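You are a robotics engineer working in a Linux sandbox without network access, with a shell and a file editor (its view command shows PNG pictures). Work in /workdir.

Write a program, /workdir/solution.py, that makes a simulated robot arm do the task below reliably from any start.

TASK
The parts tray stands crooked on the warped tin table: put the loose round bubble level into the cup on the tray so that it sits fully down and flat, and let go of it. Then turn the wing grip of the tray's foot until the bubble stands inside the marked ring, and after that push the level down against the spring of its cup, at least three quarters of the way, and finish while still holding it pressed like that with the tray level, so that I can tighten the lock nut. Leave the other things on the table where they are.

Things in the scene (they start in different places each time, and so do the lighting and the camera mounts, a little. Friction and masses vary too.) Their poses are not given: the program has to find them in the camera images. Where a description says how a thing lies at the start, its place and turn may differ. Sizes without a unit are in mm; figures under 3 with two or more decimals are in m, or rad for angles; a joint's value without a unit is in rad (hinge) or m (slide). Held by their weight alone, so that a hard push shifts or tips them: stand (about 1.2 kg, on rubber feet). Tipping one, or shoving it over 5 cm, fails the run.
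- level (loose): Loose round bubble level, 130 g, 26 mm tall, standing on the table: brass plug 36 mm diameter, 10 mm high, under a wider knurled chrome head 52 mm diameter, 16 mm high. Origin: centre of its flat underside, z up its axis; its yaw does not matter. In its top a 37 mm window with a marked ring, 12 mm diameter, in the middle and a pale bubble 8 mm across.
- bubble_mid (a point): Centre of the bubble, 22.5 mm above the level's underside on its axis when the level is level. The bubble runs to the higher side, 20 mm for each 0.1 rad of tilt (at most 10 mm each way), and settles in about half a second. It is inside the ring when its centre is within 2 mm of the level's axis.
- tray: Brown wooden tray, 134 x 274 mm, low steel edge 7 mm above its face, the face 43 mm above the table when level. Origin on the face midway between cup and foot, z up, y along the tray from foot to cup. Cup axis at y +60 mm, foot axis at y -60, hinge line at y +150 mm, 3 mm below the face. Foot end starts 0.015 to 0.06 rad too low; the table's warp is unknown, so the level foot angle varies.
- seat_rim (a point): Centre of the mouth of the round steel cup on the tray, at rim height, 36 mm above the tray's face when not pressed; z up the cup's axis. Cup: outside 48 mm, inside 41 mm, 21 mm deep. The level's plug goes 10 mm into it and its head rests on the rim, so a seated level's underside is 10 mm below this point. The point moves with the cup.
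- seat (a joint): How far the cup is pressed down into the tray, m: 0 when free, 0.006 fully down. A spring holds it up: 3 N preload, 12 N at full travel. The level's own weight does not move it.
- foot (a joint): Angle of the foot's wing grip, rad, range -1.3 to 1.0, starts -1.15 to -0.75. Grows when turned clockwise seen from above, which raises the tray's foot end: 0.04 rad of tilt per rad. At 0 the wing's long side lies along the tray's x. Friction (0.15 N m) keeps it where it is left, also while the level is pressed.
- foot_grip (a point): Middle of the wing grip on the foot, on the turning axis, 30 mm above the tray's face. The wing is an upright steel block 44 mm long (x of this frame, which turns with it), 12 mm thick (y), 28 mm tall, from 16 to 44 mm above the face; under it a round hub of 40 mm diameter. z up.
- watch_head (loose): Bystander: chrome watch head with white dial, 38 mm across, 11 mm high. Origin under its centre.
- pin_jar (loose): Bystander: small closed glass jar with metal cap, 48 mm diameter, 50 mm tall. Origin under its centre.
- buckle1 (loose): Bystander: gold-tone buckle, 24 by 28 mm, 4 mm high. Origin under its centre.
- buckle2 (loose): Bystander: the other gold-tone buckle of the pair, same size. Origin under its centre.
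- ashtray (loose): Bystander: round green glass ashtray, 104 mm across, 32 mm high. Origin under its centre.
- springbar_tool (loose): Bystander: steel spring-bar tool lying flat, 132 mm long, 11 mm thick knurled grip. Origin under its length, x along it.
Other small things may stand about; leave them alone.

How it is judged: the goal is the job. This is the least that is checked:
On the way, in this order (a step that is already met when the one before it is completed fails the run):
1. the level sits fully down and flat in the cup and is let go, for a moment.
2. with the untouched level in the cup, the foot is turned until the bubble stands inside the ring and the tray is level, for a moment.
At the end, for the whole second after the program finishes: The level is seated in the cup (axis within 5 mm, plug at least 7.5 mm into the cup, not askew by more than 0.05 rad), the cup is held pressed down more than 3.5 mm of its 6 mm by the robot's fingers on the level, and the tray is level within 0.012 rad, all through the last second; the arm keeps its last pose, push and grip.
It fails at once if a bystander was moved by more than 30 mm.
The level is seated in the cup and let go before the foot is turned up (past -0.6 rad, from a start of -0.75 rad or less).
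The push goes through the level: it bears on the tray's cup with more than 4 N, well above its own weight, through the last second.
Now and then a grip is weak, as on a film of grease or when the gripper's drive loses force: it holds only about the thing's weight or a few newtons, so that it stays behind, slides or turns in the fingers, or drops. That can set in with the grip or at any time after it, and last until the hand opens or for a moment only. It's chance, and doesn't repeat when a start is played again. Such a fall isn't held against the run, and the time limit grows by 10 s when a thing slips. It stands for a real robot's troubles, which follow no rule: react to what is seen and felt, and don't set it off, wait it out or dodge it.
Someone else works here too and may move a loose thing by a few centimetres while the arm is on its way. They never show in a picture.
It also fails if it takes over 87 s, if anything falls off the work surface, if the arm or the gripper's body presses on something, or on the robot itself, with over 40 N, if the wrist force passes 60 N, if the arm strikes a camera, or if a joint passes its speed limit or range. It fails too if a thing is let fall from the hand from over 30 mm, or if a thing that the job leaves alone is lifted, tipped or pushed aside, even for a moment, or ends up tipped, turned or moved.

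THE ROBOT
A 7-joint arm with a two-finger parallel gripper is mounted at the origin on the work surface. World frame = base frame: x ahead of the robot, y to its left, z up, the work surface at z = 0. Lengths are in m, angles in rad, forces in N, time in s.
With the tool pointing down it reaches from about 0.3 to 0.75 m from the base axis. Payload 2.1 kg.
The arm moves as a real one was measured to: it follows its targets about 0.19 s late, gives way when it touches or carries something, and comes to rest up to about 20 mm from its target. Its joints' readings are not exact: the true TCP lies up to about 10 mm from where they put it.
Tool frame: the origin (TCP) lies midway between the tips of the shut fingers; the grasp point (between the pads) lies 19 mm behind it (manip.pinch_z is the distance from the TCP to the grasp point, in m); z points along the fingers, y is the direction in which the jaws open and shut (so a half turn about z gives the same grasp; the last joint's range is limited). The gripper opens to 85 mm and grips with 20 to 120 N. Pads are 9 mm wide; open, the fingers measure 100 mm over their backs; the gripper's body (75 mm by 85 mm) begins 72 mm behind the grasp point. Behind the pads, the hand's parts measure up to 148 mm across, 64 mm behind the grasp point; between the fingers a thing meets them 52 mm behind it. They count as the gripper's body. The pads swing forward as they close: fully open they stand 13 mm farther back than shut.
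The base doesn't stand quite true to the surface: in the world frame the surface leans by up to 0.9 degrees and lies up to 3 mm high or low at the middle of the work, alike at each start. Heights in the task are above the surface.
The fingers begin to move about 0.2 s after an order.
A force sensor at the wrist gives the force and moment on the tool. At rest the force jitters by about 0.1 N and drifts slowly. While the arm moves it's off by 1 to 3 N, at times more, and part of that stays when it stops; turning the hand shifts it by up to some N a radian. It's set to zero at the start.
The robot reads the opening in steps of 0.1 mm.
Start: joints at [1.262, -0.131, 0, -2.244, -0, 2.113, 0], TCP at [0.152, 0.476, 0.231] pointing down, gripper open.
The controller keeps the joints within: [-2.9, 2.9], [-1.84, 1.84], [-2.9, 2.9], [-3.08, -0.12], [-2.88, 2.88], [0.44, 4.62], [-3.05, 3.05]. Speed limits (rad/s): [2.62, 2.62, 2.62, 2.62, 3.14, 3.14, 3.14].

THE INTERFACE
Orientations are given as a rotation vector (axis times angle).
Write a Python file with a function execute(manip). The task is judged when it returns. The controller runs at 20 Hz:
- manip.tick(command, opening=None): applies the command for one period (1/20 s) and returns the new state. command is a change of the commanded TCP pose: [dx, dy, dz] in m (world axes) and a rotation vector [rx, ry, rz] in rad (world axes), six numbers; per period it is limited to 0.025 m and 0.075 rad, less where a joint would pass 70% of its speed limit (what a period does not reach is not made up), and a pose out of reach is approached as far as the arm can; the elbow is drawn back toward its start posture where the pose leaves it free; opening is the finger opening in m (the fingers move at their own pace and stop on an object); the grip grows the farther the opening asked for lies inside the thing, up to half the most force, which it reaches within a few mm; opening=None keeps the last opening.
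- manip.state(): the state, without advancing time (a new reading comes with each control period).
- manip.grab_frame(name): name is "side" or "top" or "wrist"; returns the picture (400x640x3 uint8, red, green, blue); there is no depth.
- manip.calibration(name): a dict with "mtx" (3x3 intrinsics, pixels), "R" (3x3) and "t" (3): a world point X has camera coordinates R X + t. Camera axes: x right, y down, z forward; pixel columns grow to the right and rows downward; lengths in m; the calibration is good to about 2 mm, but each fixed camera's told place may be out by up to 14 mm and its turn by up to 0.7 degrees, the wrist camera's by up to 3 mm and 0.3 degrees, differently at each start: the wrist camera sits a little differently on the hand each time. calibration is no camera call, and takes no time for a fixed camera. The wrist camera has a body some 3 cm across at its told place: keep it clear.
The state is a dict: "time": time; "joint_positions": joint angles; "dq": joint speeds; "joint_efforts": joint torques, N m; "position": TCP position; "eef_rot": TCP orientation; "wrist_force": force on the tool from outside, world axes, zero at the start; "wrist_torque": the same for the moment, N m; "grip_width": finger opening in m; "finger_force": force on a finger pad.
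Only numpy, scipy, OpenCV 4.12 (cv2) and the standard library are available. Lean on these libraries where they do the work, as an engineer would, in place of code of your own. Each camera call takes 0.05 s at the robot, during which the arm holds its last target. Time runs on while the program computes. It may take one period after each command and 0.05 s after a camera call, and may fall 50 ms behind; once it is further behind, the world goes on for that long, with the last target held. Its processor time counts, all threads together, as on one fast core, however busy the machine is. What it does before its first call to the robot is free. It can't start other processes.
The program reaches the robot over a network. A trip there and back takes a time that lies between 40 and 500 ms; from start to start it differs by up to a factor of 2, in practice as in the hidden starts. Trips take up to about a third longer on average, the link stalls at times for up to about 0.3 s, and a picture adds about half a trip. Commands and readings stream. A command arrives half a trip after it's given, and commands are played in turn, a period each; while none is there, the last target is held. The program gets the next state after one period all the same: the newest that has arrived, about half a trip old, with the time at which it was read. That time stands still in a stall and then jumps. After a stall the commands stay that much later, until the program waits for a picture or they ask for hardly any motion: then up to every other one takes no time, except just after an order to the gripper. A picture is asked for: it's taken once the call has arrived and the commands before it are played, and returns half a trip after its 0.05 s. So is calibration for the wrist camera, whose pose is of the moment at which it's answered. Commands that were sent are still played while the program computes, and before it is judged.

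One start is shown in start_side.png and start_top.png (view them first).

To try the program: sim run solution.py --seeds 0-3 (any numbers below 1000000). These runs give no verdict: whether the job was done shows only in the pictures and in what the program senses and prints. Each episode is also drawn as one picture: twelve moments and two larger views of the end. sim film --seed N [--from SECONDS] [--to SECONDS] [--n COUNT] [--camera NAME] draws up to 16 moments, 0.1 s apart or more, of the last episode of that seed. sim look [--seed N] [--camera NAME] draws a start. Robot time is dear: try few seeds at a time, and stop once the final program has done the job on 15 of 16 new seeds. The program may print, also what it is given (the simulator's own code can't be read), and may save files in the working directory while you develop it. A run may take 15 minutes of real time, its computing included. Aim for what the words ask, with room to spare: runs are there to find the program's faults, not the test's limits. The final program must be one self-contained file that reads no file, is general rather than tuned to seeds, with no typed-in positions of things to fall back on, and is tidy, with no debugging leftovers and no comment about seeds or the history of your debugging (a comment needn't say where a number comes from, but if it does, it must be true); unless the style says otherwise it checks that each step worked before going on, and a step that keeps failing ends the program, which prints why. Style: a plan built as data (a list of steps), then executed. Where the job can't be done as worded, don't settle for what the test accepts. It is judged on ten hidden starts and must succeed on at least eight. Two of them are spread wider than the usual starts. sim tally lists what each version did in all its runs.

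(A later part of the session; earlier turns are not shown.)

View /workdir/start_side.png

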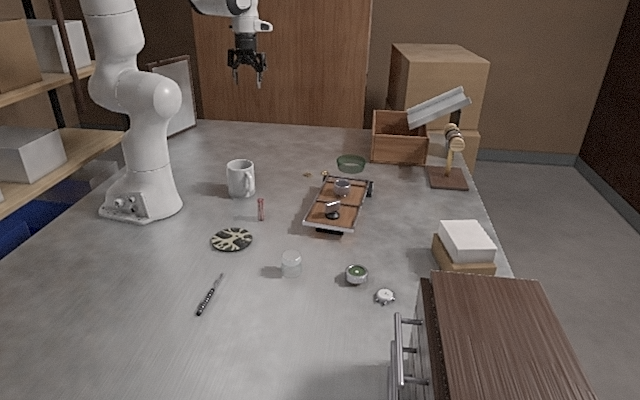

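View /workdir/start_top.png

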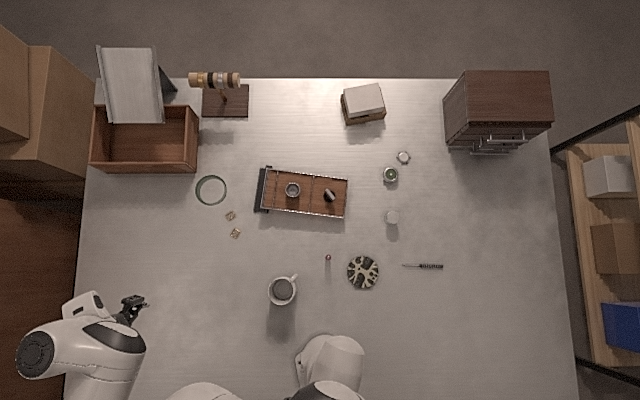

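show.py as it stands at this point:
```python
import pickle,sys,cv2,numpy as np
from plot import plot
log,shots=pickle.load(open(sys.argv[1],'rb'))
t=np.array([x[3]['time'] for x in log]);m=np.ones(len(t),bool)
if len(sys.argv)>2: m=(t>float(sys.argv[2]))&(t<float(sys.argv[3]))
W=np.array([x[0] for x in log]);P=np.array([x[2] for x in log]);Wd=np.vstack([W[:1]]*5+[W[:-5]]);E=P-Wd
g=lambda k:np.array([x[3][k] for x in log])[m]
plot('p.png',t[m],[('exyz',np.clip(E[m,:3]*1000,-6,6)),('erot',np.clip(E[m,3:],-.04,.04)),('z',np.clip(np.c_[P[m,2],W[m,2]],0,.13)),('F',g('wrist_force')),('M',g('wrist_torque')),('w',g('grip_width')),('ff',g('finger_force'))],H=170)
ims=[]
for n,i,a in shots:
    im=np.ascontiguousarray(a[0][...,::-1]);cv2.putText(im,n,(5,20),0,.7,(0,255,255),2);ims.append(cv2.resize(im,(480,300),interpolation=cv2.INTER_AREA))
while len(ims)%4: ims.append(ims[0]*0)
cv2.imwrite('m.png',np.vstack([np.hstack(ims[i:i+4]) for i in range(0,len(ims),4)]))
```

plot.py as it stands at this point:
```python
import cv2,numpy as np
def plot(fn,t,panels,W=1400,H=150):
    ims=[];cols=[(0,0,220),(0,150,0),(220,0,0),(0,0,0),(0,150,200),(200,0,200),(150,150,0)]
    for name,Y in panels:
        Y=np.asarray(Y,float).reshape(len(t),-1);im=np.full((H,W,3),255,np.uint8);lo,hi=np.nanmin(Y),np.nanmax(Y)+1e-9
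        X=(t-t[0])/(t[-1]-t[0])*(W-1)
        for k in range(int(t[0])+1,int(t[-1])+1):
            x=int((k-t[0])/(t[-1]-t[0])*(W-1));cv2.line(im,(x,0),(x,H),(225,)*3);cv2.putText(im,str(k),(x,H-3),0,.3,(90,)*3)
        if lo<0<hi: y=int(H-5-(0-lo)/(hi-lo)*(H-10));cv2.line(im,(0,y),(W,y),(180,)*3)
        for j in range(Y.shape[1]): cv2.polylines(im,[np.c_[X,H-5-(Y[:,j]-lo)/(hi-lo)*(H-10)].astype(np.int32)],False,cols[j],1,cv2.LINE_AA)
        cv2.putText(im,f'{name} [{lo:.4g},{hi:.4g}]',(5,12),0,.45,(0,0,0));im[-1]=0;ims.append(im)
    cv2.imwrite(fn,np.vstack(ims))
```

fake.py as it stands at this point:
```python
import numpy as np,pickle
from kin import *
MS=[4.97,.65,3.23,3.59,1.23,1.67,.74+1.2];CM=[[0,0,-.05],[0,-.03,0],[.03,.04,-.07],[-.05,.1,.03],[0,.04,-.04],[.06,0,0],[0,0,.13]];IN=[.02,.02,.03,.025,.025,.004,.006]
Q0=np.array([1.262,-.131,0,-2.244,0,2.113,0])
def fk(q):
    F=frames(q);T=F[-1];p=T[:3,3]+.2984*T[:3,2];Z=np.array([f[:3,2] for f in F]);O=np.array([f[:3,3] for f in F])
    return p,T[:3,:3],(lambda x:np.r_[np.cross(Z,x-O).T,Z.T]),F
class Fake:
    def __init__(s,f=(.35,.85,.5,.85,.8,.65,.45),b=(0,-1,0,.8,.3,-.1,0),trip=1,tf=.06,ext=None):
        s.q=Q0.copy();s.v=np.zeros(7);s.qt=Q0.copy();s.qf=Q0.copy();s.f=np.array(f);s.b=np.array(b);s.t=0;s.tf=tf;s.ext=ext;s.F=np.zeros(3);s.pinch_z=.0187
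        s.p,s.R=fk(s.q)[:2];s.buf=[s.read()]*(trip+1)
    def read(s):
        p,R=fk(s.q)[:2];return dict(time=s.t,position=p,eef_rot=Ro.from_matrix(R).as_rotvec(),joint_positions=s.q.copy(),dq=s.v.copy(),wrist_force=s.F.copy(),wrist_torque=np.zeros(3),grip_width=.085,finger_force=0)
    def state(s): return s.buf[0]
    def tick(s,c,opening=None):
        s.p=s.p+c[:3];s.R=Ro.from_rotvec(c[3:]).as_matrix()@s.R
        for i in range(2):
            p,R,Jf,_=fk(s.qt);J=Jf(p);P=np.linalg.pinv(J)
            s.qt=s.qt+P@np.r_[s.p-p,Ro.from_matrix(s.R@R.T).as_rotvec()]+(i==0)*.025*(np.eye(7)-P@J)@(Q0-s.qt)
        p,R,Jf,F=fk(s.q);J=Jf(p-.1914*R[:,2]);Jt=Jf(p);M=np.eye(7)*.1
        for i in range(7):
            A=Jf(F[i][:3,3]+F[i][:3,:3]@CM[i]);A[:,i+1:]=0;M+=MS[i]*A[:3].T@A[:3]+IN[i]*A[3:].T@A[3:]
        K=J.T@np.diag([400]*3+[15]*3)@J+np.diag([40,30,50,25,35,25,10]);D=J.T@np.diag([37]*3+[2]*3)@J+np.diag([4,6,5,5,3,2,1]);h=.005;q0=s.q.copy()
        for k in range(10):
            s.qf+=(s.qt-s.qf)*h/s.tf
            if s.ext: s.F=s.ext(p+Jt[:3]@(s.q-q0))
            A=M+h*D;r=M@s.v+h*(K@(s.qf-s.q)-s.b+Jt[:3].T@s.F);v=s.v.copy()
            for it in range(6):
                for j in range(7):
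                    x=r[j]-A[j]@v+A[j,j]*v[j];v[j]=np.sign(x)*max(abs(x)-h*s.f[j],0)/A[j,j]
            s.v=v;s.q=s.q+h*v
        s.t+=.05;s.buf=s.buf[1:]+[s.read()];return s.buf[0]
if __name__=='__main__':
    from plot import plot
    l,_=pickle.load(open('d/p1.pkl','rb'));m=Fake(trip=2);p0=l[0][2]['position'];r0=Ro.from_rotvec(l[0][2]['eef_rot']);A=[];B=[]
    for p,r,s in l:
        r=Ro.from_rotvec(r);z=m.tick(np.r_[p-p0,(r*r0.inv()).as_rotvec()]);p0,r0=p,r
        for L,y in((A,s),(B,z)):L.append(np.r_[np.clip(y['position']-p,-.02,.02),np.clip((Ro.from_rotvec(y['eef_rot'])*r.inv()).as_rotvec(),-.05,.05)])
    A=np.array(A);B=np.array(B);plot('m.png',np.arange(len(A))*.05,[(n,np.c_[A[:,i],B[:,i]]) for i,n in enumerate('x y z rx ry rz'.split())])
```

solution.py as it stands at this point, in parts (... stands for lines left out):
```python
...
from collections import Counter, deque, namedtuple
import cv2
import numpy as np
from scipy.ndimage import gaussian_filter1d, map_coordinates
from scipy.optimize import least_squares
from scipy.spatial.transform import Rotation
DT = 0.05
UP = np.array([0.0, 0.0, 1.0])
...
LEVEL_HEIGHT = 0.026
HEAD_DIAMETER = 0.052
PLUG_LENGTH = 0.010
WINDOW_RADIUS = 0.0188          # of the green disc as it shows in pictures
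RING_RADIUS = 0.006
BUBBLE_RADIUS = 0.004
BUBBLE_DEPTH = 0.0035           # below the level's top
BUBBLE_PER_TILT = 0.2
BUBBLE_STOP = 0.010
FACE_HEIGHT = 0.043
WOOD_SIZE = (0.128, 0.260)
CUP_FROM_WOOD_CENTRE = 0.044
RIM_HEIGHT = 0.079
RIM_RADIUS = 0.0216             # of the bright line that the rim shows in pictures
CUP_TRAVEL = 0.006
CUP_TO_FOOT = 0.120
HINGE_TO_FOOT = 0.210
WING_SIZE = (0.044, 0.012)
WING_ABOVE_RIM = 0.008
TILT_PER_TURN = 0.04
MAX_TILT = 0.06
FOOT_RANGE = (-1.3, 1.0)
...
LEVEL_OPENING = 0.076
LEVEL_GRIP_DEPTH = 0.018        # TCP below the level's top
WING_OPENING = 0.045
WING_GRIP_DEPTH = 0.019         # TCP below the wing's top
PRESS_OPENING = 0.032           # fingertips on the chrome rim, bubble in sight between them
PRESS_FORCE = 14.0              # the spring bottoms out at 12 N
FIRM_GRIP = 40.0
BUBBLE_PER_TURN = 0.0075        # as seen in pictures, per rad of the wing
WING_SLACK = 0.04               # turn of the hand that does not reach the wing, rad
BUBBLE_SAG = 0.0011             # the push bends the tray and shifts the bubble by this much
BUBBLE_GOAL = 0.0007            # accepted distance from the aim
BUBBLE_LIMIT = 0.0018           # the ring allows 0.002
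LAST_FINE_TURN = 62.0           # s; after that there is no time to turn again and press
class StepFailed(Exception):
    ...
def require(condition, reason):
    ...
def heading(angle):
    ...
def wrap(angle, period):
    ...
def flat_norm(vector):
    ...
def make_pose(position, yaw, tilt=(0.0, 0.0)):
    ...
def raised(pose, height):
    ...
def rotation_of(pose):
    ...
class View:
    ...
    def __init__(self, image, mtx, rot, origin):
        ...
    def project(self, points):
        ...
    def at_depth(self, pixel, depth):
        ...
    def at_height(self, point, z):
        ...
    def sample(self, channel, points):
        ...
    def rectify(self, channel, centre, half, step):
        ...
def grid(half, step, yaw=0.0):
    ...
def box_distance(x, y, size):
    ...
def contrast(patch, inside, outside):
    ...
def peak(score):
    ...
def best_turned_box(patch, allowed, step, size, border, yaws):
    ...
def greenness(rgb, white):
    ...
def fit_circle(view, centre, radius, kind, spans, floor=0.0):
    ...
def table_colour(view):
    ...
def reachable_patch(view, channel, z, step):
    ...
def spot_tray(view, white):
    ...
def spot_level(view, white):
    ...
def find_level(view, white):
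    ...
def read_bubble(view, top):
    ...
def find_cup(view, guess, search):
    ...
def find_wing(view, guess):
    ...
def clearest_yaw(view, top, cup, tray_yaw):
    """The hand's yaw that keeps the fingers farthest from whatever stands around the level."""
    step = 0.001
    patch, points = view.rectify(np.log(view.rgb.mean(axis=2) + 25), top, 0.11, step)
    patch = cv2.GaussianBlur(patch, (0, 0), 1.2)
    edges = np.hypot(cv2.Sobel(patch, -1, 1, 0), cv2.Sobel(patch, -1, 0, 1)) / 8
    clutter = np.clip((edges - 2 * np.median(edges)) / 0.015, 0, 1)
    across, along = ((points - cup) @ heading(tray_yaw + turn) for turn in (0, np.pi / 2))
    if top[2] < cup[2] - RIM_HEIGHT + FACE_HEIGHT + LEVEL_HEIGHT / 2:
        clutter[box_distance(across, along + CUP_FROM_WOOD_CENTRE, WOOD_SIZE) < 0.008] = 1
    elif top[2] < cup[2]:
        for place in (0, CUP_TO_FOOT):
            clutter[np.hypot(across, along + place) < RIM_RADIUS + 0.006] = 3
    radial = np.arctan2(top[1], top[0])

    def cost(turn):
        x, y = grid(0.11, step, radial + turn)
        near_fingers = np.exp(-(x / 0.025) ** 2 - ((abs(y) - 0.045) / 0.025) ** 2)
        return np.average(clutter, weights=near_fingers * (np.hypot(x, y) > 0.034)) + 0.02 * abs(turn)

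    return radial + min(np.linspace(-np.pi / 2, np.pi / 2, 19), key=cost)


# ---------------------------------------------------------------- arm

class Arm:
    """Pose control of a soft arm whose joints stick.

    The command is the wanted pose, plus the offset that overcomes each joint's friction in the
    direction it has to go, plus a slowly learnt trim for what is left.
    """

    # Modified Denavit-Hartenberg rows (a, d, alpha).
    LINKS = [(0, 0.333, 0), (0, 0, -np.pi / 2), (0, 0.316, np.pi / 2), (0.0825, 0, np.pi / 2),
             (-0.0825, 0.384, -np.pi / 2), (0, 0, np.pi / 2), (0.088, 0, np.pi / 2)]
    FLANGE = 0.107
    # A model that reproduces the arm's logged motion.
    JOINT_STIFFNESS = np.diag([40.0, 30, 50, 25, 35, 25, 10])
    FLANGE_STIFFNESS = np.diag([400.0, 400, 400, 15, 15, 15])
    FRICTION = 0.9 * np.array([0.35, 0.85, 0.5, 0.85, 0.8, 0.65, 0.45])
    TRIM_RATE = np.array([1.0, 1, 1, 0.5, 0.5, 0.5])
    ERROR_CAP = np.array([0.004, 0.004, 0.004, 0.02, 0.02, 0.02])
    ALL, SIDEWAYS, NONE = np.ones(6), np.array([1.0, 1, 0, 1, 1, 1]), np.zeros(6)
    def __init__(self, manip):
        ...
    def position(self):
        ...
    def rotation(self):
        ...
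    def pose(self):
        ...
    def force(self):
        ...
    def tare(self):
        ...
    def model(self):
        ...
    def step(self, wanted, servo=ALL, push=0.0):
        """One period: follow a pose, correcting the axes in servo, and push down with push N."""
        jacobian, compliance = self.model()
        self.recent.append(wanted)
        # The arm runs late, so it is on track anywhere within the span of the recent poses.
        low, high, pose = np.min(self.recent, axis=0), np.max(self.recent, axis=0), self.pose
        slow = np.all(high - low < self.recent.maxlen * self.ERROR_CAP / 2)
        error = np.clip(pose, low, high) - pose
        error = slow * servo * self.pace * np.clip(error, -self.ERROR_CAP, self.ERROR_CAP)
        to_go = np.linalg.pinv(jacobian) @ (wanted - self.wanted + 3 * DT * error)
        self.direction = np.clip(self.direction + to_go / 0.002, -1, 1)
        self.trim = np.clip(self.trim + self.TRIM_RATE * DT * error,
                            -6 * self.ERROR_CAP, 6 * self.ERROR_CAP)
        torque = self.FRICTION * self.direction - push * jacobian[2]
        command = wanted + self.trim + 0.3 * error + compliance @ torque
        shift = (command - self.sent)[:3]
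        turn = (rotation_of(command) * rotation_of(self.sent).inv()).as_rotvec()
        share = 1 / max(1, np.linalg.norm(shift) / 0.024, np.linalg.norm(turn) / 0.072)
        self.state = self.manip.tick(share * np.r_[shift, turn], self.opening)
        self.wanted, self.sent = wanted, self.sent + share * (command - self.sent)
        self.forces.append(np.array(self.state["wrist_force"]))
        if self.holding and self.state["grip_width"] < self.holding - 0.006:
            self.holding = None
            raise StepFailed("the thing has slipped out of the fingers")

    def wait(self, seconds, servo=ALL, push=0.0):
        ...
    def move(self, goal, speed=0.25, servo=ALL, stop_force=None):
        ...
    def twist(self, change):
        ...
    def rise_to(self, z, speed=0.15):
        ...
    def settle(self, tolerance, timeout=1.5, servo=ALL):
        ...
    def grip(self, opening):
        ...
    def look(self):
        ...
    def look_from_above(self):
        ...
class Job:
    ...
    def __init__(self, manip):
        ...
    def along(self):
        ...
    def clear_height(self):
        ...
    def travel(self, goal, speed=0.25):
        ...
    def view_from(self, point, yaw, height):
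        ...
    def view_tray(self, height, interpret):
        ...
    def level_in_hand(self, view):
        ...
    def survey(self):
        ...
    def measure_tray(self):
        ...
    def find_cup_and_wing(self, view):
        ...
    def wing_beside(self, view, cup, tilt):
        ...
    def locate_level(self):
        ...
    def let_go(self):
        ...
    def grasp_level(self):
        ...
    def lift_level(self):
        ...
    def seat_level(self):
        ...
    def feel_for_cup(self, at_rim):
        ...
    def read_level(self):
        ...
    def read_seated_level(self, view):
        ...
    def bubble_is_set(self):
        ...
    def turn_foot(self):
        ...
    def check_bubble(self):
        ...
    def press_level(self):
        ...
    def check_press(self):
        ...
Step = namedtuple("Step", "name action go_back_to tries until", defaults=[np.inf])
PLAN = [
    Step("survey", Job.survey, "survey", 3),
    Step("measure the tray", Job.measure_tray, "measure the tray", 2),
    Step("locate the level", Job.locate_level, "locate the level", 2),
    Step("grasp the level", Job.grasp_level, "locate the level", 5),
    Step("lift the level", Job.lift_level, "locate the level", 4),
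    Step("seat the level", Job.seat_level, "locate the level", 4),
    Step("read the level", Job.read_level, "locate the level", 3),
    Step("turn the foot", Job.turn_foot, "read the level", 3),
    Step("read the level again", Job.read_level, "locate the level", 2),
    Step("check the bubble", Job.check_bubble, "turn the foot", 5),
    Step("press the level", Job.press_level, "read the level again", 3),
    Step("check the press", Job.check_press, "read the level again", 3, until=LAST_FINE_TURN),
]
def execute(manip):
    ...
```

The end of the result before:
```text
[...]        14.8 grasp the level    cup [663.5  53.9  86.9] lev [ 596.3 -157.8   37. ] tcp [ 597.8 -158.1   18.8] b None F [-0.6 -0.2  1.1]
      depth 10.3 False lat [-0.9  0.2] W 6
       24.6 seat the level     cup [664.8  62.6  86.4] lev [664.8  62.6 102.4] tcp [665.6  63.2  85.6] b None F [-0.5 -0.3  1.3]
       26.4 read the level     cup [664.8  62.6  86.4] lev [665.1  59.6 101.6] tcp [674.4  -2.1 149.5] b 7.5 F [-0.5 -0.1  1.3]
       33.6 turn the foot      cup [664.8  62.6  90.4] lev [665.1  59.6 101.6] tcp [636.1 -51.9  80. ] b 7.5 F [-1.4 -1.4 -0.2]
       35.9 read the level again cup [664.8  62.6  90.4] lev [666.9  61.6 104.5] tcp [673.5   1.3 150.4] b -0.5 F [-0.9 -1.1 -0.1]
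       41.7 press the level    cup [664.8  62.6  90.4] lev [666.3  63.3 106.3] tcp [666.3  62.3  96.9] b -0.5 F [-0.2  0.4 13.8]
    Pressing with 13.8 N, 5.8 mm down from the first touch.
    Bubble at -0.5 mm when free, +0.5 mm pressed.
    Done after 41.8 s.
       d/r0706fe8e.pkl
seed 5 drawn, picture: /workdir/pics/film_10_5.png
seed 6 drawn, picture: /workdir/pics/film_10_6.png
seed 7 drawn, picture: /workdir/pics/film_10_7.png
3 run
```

```bash
cd /workdir; python3 show.py d/r0b311d55.pkl 17 27; cp p.png p5.png; python3 show.py d/r0706fe8e.pkl 0 26
```

View /workdir/m.png

View /workdir/p.png

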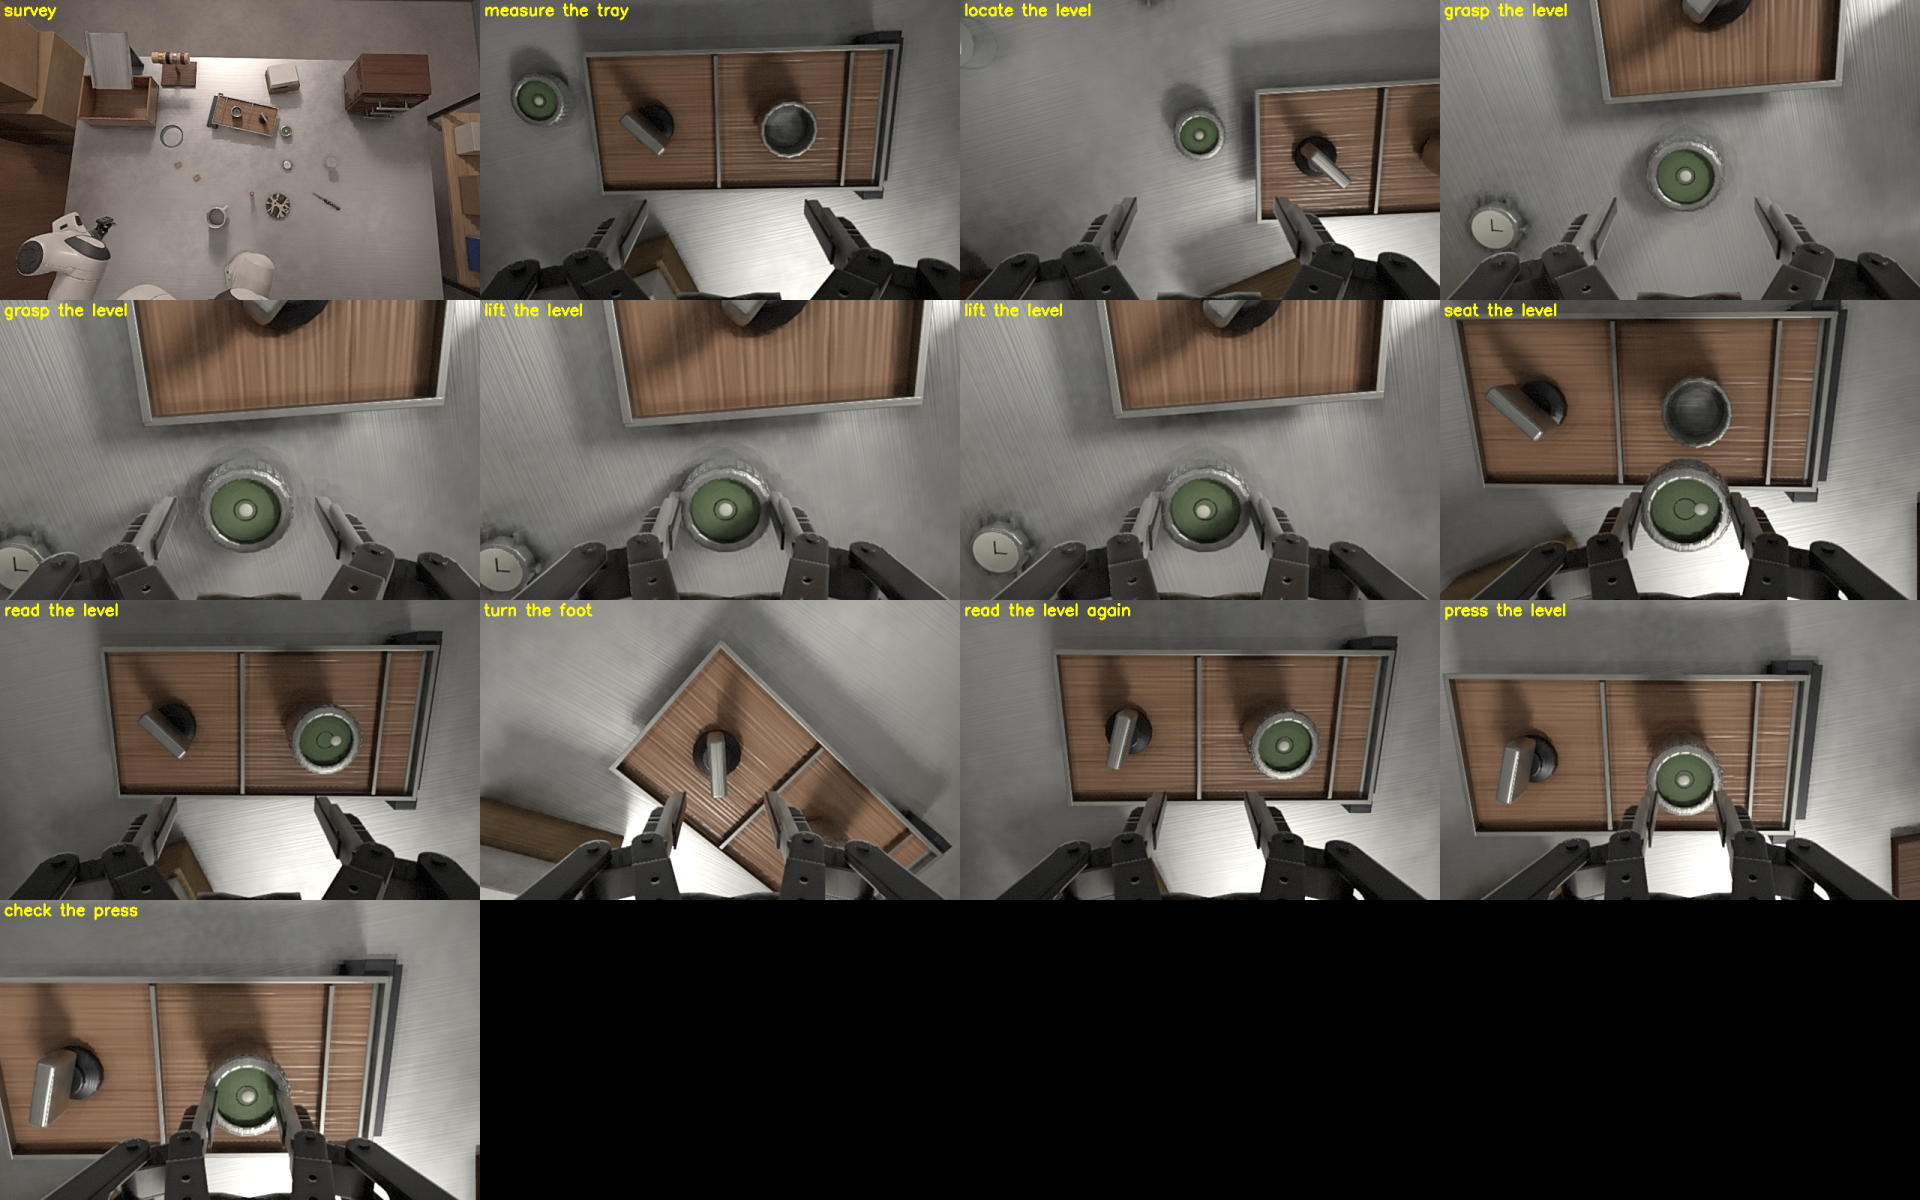

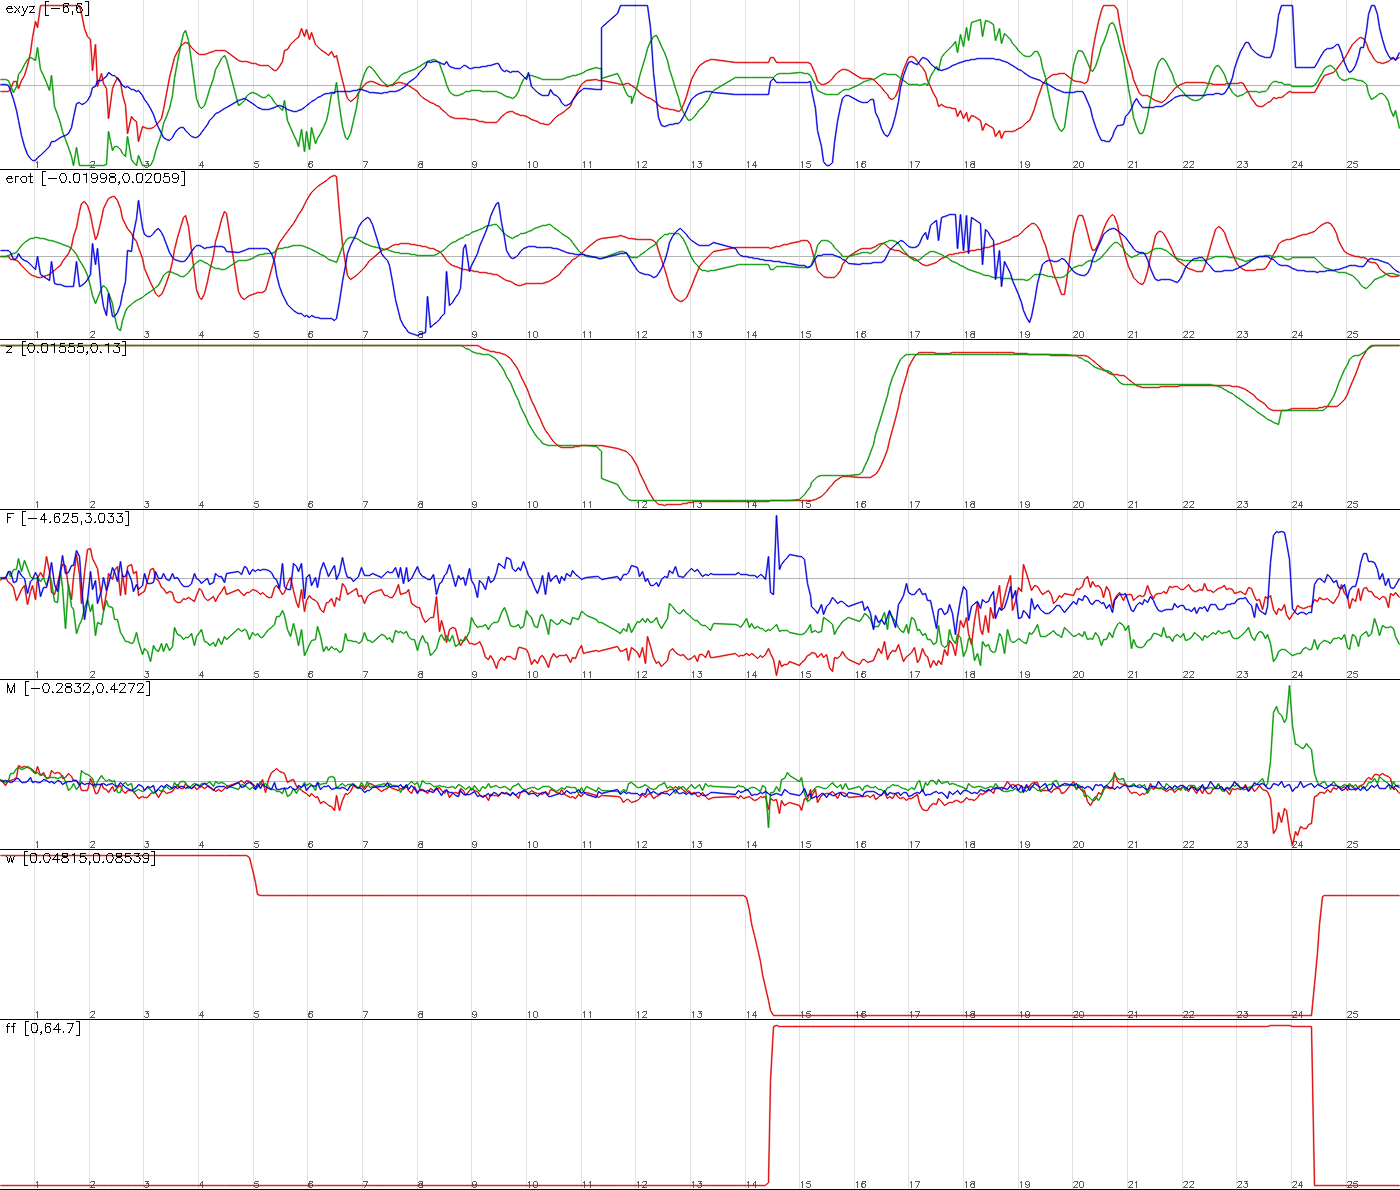

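```bash
cd /workdir; cat > a13.py <<'E'
from solution import *
import pickle,sys,glob,os
np.set_printoptions(precision=1,suppress=True,linewidth=190)
for f in sorted(glob.glob('d/r*.pkl'),key=os.path.getmtime)[2:]:
    log,shots=pickle.load(open(f,'rb'));v=View(*shots[0][2]);w=table_colour(v);c,ty=spot_tray(v,w);c=np.r_[c[:2],.079]+.044*heading(ty+np.pi/2);print(f)
    Q=np.array([x[3]['joint_positions'] for x in log]);D=np.zeros_like(Q)
    for i in range(1,len(Q)): D[i]=np.clip(D[i-1]+(Q[i]-Q[i-1])/.002,-1,1)
    for n,i,a in shots[1:]:
        v=View(*a)
        if n[:4] in('meas','seat'): c=p=find_cup(v,c,.04)[0]
        elif n[:4] in('loca','gras','read','pres','chec'): p=find_level(v,w)
        else: continue
        print('  %-8s'%n[:8],p*1000,'dir',D[i-1],'v',(log[i-1][2]-log[i-2][2])[:3]*2e4,'jump',(log[min(i,len(log)-1)][2]-log[i-1][2])[:3]*1000,'yaw %.2f'%log[i-1][2][5])
E
python3 a13.py | head -70
cat > fit.py <<'E'
from fake import *
from solution import rotation_of
import glob,os
from multiprocessing import Pool
from scipy.optimize import least_squares
np.set_printoptions(precision=2,suppress=True,linewidth=190)
def simu(log,x,n=280):
    m=Fake(f=np.abs(x[:7]),b=x[7:14],trip=1,tf=.06);prev=np.r_[log[0][3]['position'],log[0][2][3:]];E=[]
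    for w,sent,pose,s,_,_ in log[:n]:
        z=m.tick(np.r_[(sent-prev)[:3],(rotation_of(sent)*rotation_of(prev).inv()).as_rotvec()]);prev=sent;E.append(z)
    return E
if __name__=='__main__':
    from plot import plot
    log,_=pickle.load(open('d/r0706fe8e.pkl','rb'));E=simu(log,np.array([.35,.85,.5,.85,.8,.65,.45,0,-1,0,.8,.3,-.1,0]),220)
    A=np.array([x[3]['dq'] for x in log[:220]]);B=np.array([z['dq'] for z in E])
    plot('m.png',np.arange(220)*.05,[(f'dq{j+1}',np.clip(np.c_[A[:,j],B[:,j]],-.3,.3)) for j in range(7)])
E
python3 fit.py
```

View /workdir/m.png

```text
d/r0ab9d163.pkl
  measure  [531.6 165.1  86.4] dir [-1.  1.  1.  1.  1. -1.  1.] v [-0.4 -2.6 -1.9] jump [ 0.2 -2.1  0.4] yaw 0.08
  locate t [ 518.4 -270.8   36.3] dir [-1.   0.1  1.   1.  -1.  -1.   1. ] v [2.7 4.  3.4] jump [1.6 2.5 0.7] yaw -0.51
  grasp th [ 518.3 -270.5   37.2] dir [-1.  1.  1.  1. -1.  1. -1.] v [ 1.1 -1.5  1.2] jump [ 0.2  0.5 -0.1] yaw 0.04
  grasp th [ 517.9 -269.9   37.3] dir [-1.  1.  1.  1. -1.  1. -1.] v [ 2.2 -2.1  2. ] jump [-0.6  0.2 -0.2] yaw 0.04
  seat the [532.3 169.8  83.7] dir [ 1.  1. -1.  1. -1. -1.  1.] v [-1.   2.5 -1.2] jump [-0.3  1.5 -0.1] yaw 0.04
  read the [533.2 167.1  99.6] dir [-1. -1. -1.  1.  1. -1. -1.] v [-2.8  0.2 -0.1] jump [-0.4 -0.  -0.2] yaw 0.04
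  read the [534.5 170.9 101.7] dir [ 1.  1.  1.  1. -1. -1. -1.] v [-0.5 -0.1 -1.4] jump [ 0. -0.  0.] yaw 0.05
  read the [534.5 171.1 102.1] dir [ 1.  1.  1.  1. -1. -1. -1.] v [-0.7 -0.2 -2.2] jump [-0. -0. -0.] yaw 0.05
  press th [533.8 172.4 104. ] dir [ 1.  1.  1. -1. -1.  1.  1.] v [1.4 0.4 0. ] jump [ 0.2 -0.1  0. ] yaw 0.05
  press th [533.2 172.8  97.3] dir [ 1.   1.  -1.  -0.9 -1.   1.   1. ] v [-0.  -0.1 -0. ] jump [0. 0. 0.] yaw 0.05
d/r6937b8a3.pkl
  measure  [516.7  10.1  84.9] dir [-1.  1.  1.  1.  1. -1.  1.] v [-1.1  0.2 -1.2] jump [-0.4 -1.7  0.1] yaw -0.32
  locate t [ 665.4 -297.9   33.5] dir [-1.  1.  1.  1. -1. -1. -1.] v [ 0.2  2.7 -3. ] jump [ 0.8  2.2 -0.7] yaw -0.40
  grasp th [ 665.5 -297.6   35.6] dir [-1.   1.   1.   0.9 -1.   1.  -1. ] v [ 2.7 -1.2  3. ] jump [ 0.1 -0.   0.1] yaw 0.10
  grasp th [ 665.2 -296.9   36.1] dir [-1.  1.  1.  1. -1.  1. -1.] v [ 2.3 -1.8  2.8] jump [-0.4  0.2 -0.1] yaw 0.10
  seat the [517.3  12.3  84. ] dir [ 1.  -1.   0.8 -1.  -1.   1.   1. ] v [ 0.8 -1.9  0.2] jump [ 0.2 -1.5  0. ] yaw -0.29
  read the [518.1  10.1  97.1] dir [-1. -1. -1.  1.  1. -1. -1.] v [-1.8  0.9  0.2] jump [-0.4  0.1 -0.3] yaw -0.30
  read the [519.   11.7  98.5] dir [ 1.  1.  1.  1. -1. -1. -1.] v [-1.   0.1 -2.6] jump [-1.3 -1.1 -1.3] yaw -0.29
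  read the [519.1  12.   99.3] dir [ 1.  1.  1.  1. -1. -1. -1.] v [-0.9  0.2 -2.7] jump [-0.1 -0.5 -0. ] yaw -0.30
  press th [518.7  13.2 100.8] dir [ 1.  1.  1. -1. -1.  1.  1.] v [ 1.   0.  -0.3] jump [0.3 0.  0.1] yaw -0.29
  press th [518.5  13.5  94.3] dir [ 1.   1.  -1.  -0.8 -1.   1.   1. ] v [-0.  0. -0.] jump [0. 0. 0.] yaw -0.30
d/r2122a4d8.pkl
  measure  [693.4  14.1  85. ] dir [-1.  -0.6  1.   1.  -1.  -1.   1. ] v [-1.8 -3.1  3.5] jump [0.5 3.9 1.8] yaw -0.32
  locate t [ 574.4 -322.7   35.9] dir [-1.   1.   1.   1.  -1.  -0.8 -1. ] v [-1.8 -4.8 -0.2] jump [-2.1 -3.6 -0. ] yaw -0.51
  grasp th [ 575.7 -319.9   37.3] dir [-1.  1.  1. -1. -1.  1. -1.] v [-1.1 -1.9  0.1] jump [-0. -0.  0.] yaw 0.01
  grasp th [ 575.3 -318.9   37.5] dir [-1.   1.   1.   1.  -1.   0.1  1. ] v [-2.8  1.7 -1. ] jump [-0.3  0.1 -0.1] yaw 0.01
  seat the [694.3  15.3  82.7] dir [ 1.  1. -1.  1. -1. -1.  1.] v [0.3 0.2 0.4] jump [-0.  1. -0.] yaw -0.31
  read the [694.4  13.2  99.4] dir [-1.  -1.  -0.9  1.   1.  -1.  -1. ] v [-2.   4.5 -0.7] jump [-0.4  1.4 -0.6] yaw -0.31
  read the [695.7  14.7 101.7] dir [ 1.   1.   1.   0.9 -1.  -1.  -1. ] v [-1.   0.1 -1.4] jump [-0.6 -1.6 -0.6] yaw -0.30
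  read the [695.9  14.7 102. ] dir [ 1.   1.   0.8  1.  -1.  -1.  -1. ] v [-0.3 -3.4 -0.5] jump [-0.1 -1.4 -0. ] yaw -0.30
  press th [695.2  16.7 104.5] dir [ 1.   1.  -0.7 -1.  -1.   1.   1. ] v [ 1.5 -2.4 -0.6] jump [ 0.2 -0.8  0. ] yaw -0.30
  press th [694.7  17.5  97.8] dir [ 1.   1.  -1.  -0.9 -0.4  1.   1. ] v [-0. -0.  0.] jump [0. 0. 0.] yaw -0.30
d/r0706fe8e.pkl
  measure  [663.5  53.9  86.9] dir [-1. -1.  1.  1. -1. -1.  1.] v [-1.4 -6.   1.9] jump [-0.7 -3.4  0.5] yaw -0.22
  locate t [ 595.8 -164.9   36.2] dir [-1.  -1.   1.  -1.  -1.   1.  -0.3] v [-0.3 -2.9 -1. ] jump [-0.2 -0.9 -0. ] yaw -0.25
  grasp th [ 596.1 -159.    36.6] dir [-1.  1.  1.  1.  1.  1.  1.] v [2.9 2.3 1. ] jump [ 0.   0.2 -0.1] yaw -1.84
  grasp th [ 596.3 -157.8   37. ] dir [-1.   1.   1.   1.  -1.   0.4  1. ] v [ 0.   6.9 -0.7] jump [-0.2  0.9 -0.1] yaw -1.84
  seat the [664.8  62.6  86.4] dir [ 1.   1.  -1.   1.  -0.2 -1.  -1. ] v [-0.4  6.5 -1.2] jump [-0.5  4.7  0. ] yaw -0.20
  read the [665.1  59.6 101.6] dir [-1. -1. -1.  1.  1. -1. -1.] v [-2.6  2.1 -0.8] jump [-0.1  0.2 -0. ] yaw -0.20
  read the [666.9  61.6 104.5] dir [-1.  1.  1.  1. -1. -1. -1.] v [-0.  -3.4 -0.1] jump [ 0.  -0.6  0. ] yaw -0.19
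  press th [666.3  63.3 106.3] dir [ 1.  1.  1. -1. -1.  1.  1.] v [ 1.2 -1.  -0.9] jump [ 0.2 -0.   0.1] yaw -0.19
  check th [666.1  63.6  99.3] dir [ 1.   1.  -1.  -0.9 -1.   1.   1. ] v [-0.1  0.  -0.1] jump [0. 0. 0.] yaw -0.19
d/r0b311d55.pkl
  measure  [652.3  71.4  83.4] dir [-1. -1.  1.  1. -1. -1.  1.] v [-0.9 -2.3  1.7] jump [-0.8 -4.   0.5] yaw -0.07
  locate t [ 564.4 -440.    37.6] dir [-1.   1.   1.   1.   0.2 -1.  -1. ] v [-3.5 -5.4  0.4] jump [-4.1 -4.6 -0. ] yaw -0.65
  grasp th [ 568.1 -434.9   38.1] dir [-1.  1.  1.  1. -1.  1.  1.] v [-0.9 -1.1  0. ] jump [ 0.3  0.4 -0. ] yaw -0.66
  grasp th [ 567.9 -434.1   38.2] dir [-1.   1.   1.   1.  -1.   0.7  1. ] v [-3.9 -1.1 -0.6] jump [-0.5  0.1 -0.2] yaw -0.66
  seat the [654.   72.9  82.6] dir [ 1.  1. -1.  1.  1. -1. -1.] v [-0.3 -1.1 -0.6] jump [ 0.2 -3.5 -0.6] yaw -0.06
  read the [651.4  73.9 100.3] dir [-1.   1.  -0.6  1.   1.  -1.  -1. ] v [-0.5  4.6 -1.4] jump [0.1 1.1 0.1] yaw -0.05
  read the [651.8  76.1 103.5] dir [-1.   1.   1.   0.2 -1.  -1.  -1. ] v [-1.  -2.6 -1.1] jump [-0.3 -0.1 -0.4] yaw -0.05
  press th [651.   77.7 104.1] dir [ 1.  -1.   0.9 -1.  -1.   1.   1. ] v [-0.3 -1.5  1.2] jump [-0.3 -0.6 -0.4] yaw -0.04
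  check th [651.4  78.5  96.6] dir [ 1.   1.  -1.  -0.6 -1.   1.   1. ] v [0. 0. 0.] jump [0. 0. 0.] yaw -0.05
d/r09062e1a.pkl
  measure  [658.9  97.4  88.6] dir [-1.  1.  1.  1. -1. -1.  1.] v [-1.  -5.3 -4.4] jump [-0.9 -6.3  1.2] yaw -0.08
  locate t [ 392.5 -255.7   33.1] dir [-1. -1.  1. -1. -1.  1. -1.] v [1.8 1.4 2.2] jump [-0.8 -1.3  0.2] yaw -0.58
  grasp th [ 393.8 -252.3   33.9] dir [-1.  1.  1. -1.  1.  1. -1.] v [-0.8 -2.6 -0.1] jump [-0.1 -0.1 -0.1] yaw 0.47
  grasp th [ 393.7 -251.6   34.6] dir [-1.   1.   1.   1.   1.  -0.9 -1. ] v [ 0.2  1.5 -0.2] jump [-0.1  0.3 -0.1] yaw 0.47
  seat the [659.6  99.   87.7] dir [ 1.  1. -1.  1.  1. -1. -1.] v [-0.1 -0.3 -0.6] jump [ 0.1 -2.1 -0.5] yaw -0.10
  read the [658.8  97.8  99.7] dir [-1. -1. -1.  1.  1. -1. -1.] v [-3.1  3.5  1.4] jump [-0.3  0.6  0. ] yaw -0.10
  read the [659.5 100.3 102.1] dir [-0.6  1.   1.   1.  -1.  -1.  -1. ] v [-0.2 -0.  -0.6] jump [ 0.  -0.2  0. ] yaw -0.09
  read the [659.4 100.  101.9] dir [ 1.  1. -1.  1. -1. -1. -1.] v [ 0.1 -2.3 -0. ] jump [-0.1 -0.  -0.1] yaw -0.10
  press th [658.8 100.6 104.4] dir [ 1.   1.  -0.9 -1.  -1.   1.   1. ] v [ 1.1  0.3 -0.1] jump [ 0.2 -0.2  0. ] yaw -0.09
  check th [658.4 100.8  97.5] dir [ 1.   1.  -1.  -0.9 -1.   1.   1. ] v [-0.   0.1 -0. ] jump [0. 0. 0.] yaw -0.10
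```

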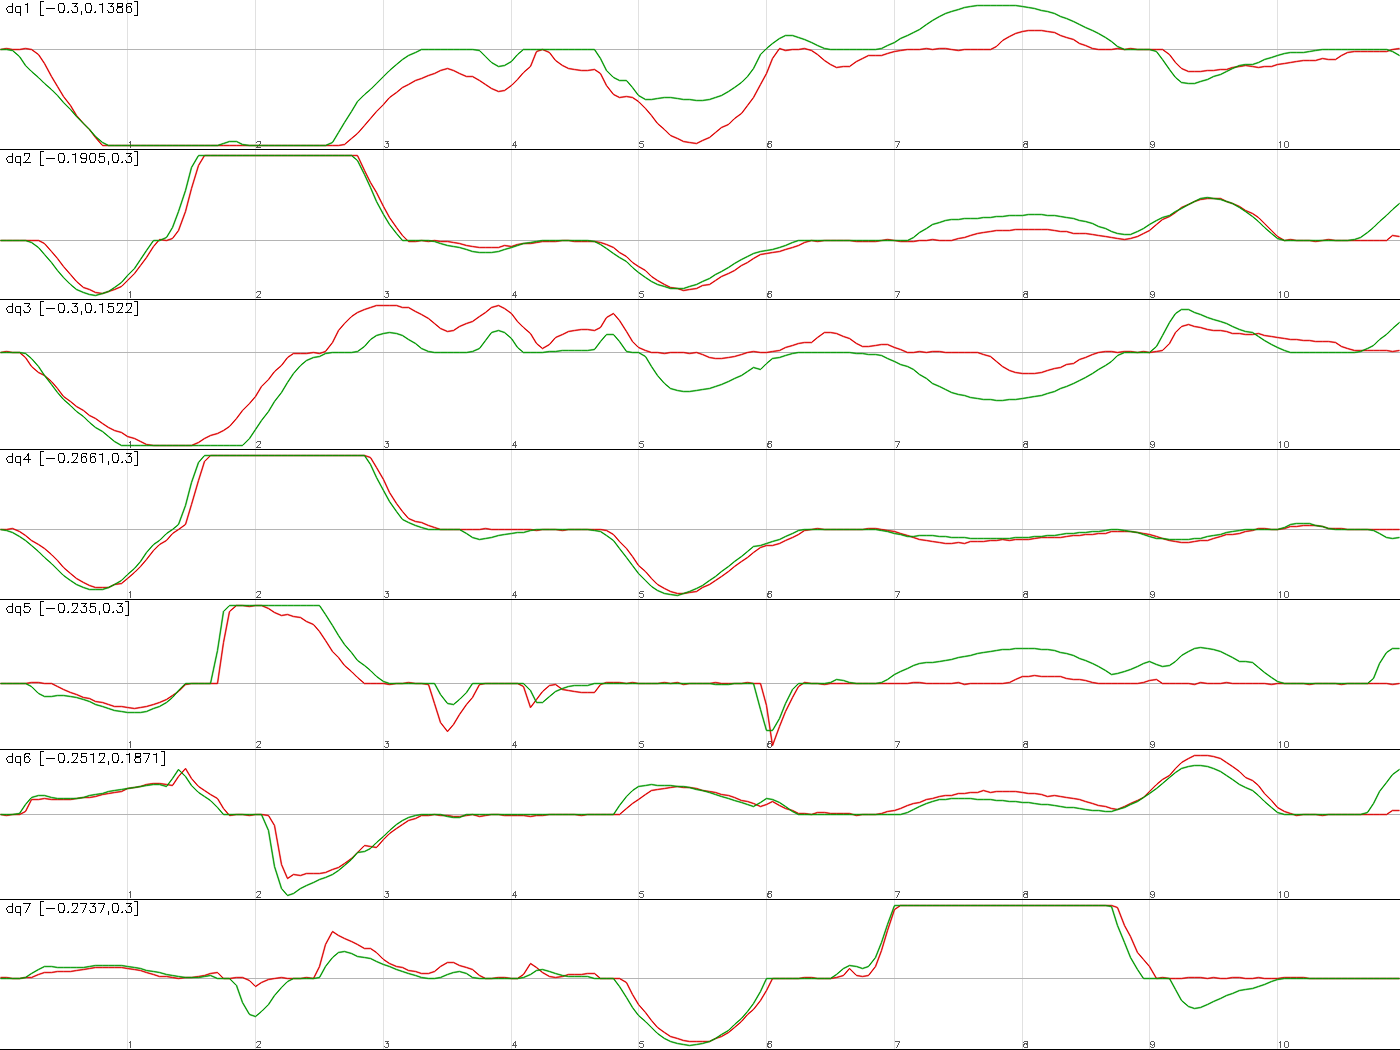

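```bash
cd /workdir; sed -i 's/(i==0)\*.025/(i==0)*s.pull/; s/tf=.06,ext=None/tf=.06,ext=None,pull=.012/; s/s.q=Q0.copy();s.v/s.pull=pull;s.q=Q0.copy();s.v/' fake.py
python3 - <<'E'
s=open('solution.py').read()
a="""        to_go = np.linalg.pinv(jacobian) @ (wanted - self.wanted + 3 * DT * error)
"""
assert a in s
s=s.replace(a,"""        inverse = np.linalg.pinv(jacobian)
        to_go = inverse @ (wanted - self.wanted) + self.REVERSE_RATE * DT * (inverse @ error)
""").replace("    TRIM_RATE =","    REVERSE_RATE = np.array([3.0, 3, 3, 3, 3, 3, 3])\n    GAIN = 0.3\n    TRIM_RATE =").replace("0.3 * error","self.GAIN * error")
open('solution.py','w').write(s)
E
cat > t3.py <<'E'
from fake import *
from solution import Arm,make_pose,raised,heading
from multiprocessing import Pool
np.set_printoptions(precision=2,suppress=True,linewidth=190)
FR=np.array((.35,.85,.5,.85,.8,.65,.45))
class F2(Fake):
    def calibration(s,n):
        for i in range(len(s.buf)-1): s.tick(np.zeros(6))
        return dict(mtx=np.eye(3),R=np.eye(3),t=np.zeros(3))
def run(a):
    (ffo,rvo,gain,ki),seed=a;g=np.random.default_rng(seed);trip=int(g.integers(1,4))
    m=F2(f=FR*g.uniform(.85,1.15,7)*[.8,1,.8,1,1,1,1],b=np.array((0,-1,0,.8,.3,-.1,0))+g.normal(0,.25,7),trip=trip)
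    Arm.FRICTION=.9*FR*[ffo[0],1,ffo[0],1,ffo[1],1,ffo[1]];Arm.REVERSE_RATE=np.array([rvo[0],3,rvo[0],3,rvo[1],3,rvo[1]]);Arm.GAIN=gain;Arm.TRIM_RATE=np.array([ki]*3+[.5]*3)
    A=Arm(m);c=np.array([g.uniform(.5,.68),g.uniform(0,.2),.12]);y=g.uniform(-.35,.35);l=np.array([g.uniform(.4,.65),g.uniform(-.4,-.15),.16]);J=[];T=0
    def look(tol):
        nonlocal T
        t=m.t;A.settle(tol);T+=m.t-t;p=A.position
        for i in range(trip+3): A.state=m.tick(np.zeros(6))
        J.append(np.linalg.norm(A.position-p)*1000)
    A.move(make_pose(c+[0,-.06,.04],y));look(.008);A.move(make_pose(l,-.5));look(.008);y2=g.uniform(-1.5,.8)
    A.move(make_pose(l-[0,0,.04],y2));A.move(make_pose(l-[0,0,.1],y2),.06);look(.002);A.move(make_pose(l-[0,0,.14],y2),.06);look(.002);e0=np.linalg.norm((A.pose-A.wanted)[:2])*1000
    A.rise_to(.12);A.move(make_pose(c+.042*heading(y),y),.2);look(.004)
    r=make_pose(c-[0,0,.028],y);A.move(raised(r,.018));A.move(raised(r,.008),.03);t=m.t;A.settle(.001);T+=m.t-t
    A.move(raised(r,-.008),.016,A.SIDEWAYS);e=np.linalg.norm((m.read()['position']-r[:3])[:2])*1000
    return J[0],J[1],J[4],e0,e,T
if __name__=='__main__':
  with Pool(4) as P:
    for par in [((1,1),(3,3),.3,1),((1,1),(0,0),.3,1),((0,0),(0,0),.3,1),((0,1),(0,0),.3,1),((0,1),(0,1),.3,1),((.5,.5),(1,1),.3,1),((.5,.5),(.5,.5),.3,1),((.5,.5),(.5,.5),0,1),((0,.5),(0,.5),0,1),((0,0),(0,0),0,1),((0,0),(0,0),.3,1.5),((.3,.3),(1,1),.15,1.3)]:
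        r=np.array(P.map(run,[(par,i) for i in range(24)]));print(par,r.mean(0),r.max(0))
E
OMP_NUM_THREADS=1 python3 t3.py
```

```text
((1, 1), (3, 3), 0.3, 1) [0.73 1.47 1.04 0.78 0.68 5.85] [2.75 3.68 2.72 1.3  1.33 7.35]
((1, 1), (0, 0), 0.3, 1) [0.96 1.17 1.05 0.98 0.64 5.56] [2.59 3.56 3.18 1.73 1.64 6.7 ]
((0, 0), (0, 0), 0.3, 1) [0.79 1.08 1.12 0.83 2.37 5.86] [1.66 2.95 2.95 1.65 3.29 7.55]
((0, 1), (0, 0), 0.3, 1) [1.08 1.31 0.92 0.98 0.85 5.44] [2.71 3.1  2.4  1.57 1.6  6.75]
((0, 1), (0, 1), 0.3, 1) [1.15 1.31 0.95 0.84 0.78 5.45] [2.71 3.27 2.9  1.5  1.72 6.6 ]
((0.5, 0.5), (1, 1), 0.3, 1) [0.82 1.32 0.92 0.89 1.18 5.66] [1.81 2.97 2.25 1.61 1.98 7.1 ]
((0.5, 0.5), (0.5, 0.5), 0.3, 1) [0.87 1.29 0.94 0.89 1.23 5.65] [2.55 2.86 2.25 1.61 2.08 6.95]
((0.5, 0.5), (0.5, 0.5), 0, 1) [1.1  0.8  0.73 1.24 1.45 5.36] [1.8  1.65 1.62 2.45 2.25 7.25]
((0, 0.5), (0, 0.5), 0, 1) [1.12 0.66 0.72 1.23 1.65 5.22] [1.75 1.61 1.44 2.43 2.73 6.85]
((0, 0), (0, 0), 0, 1) [1.11 0.89 0.96 1.03 2.33 5.64] [1.75 3.99 2.18 2.01 3.63 7.2 ]
((0, 0), (0, 0), 0.3, 1.5) [0.81 0.94 1.05 1.   2.2  6.08] [2.29 2.39 6.58 1.68 3.   7.35]
((0.3, 0.3), (1, 1), 0.15, 1.3) [0.8  0.73 0.81 1.06 1.77 5.8 ] [2.02 2.52 2.73 1.81 2.97 7.45]
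```

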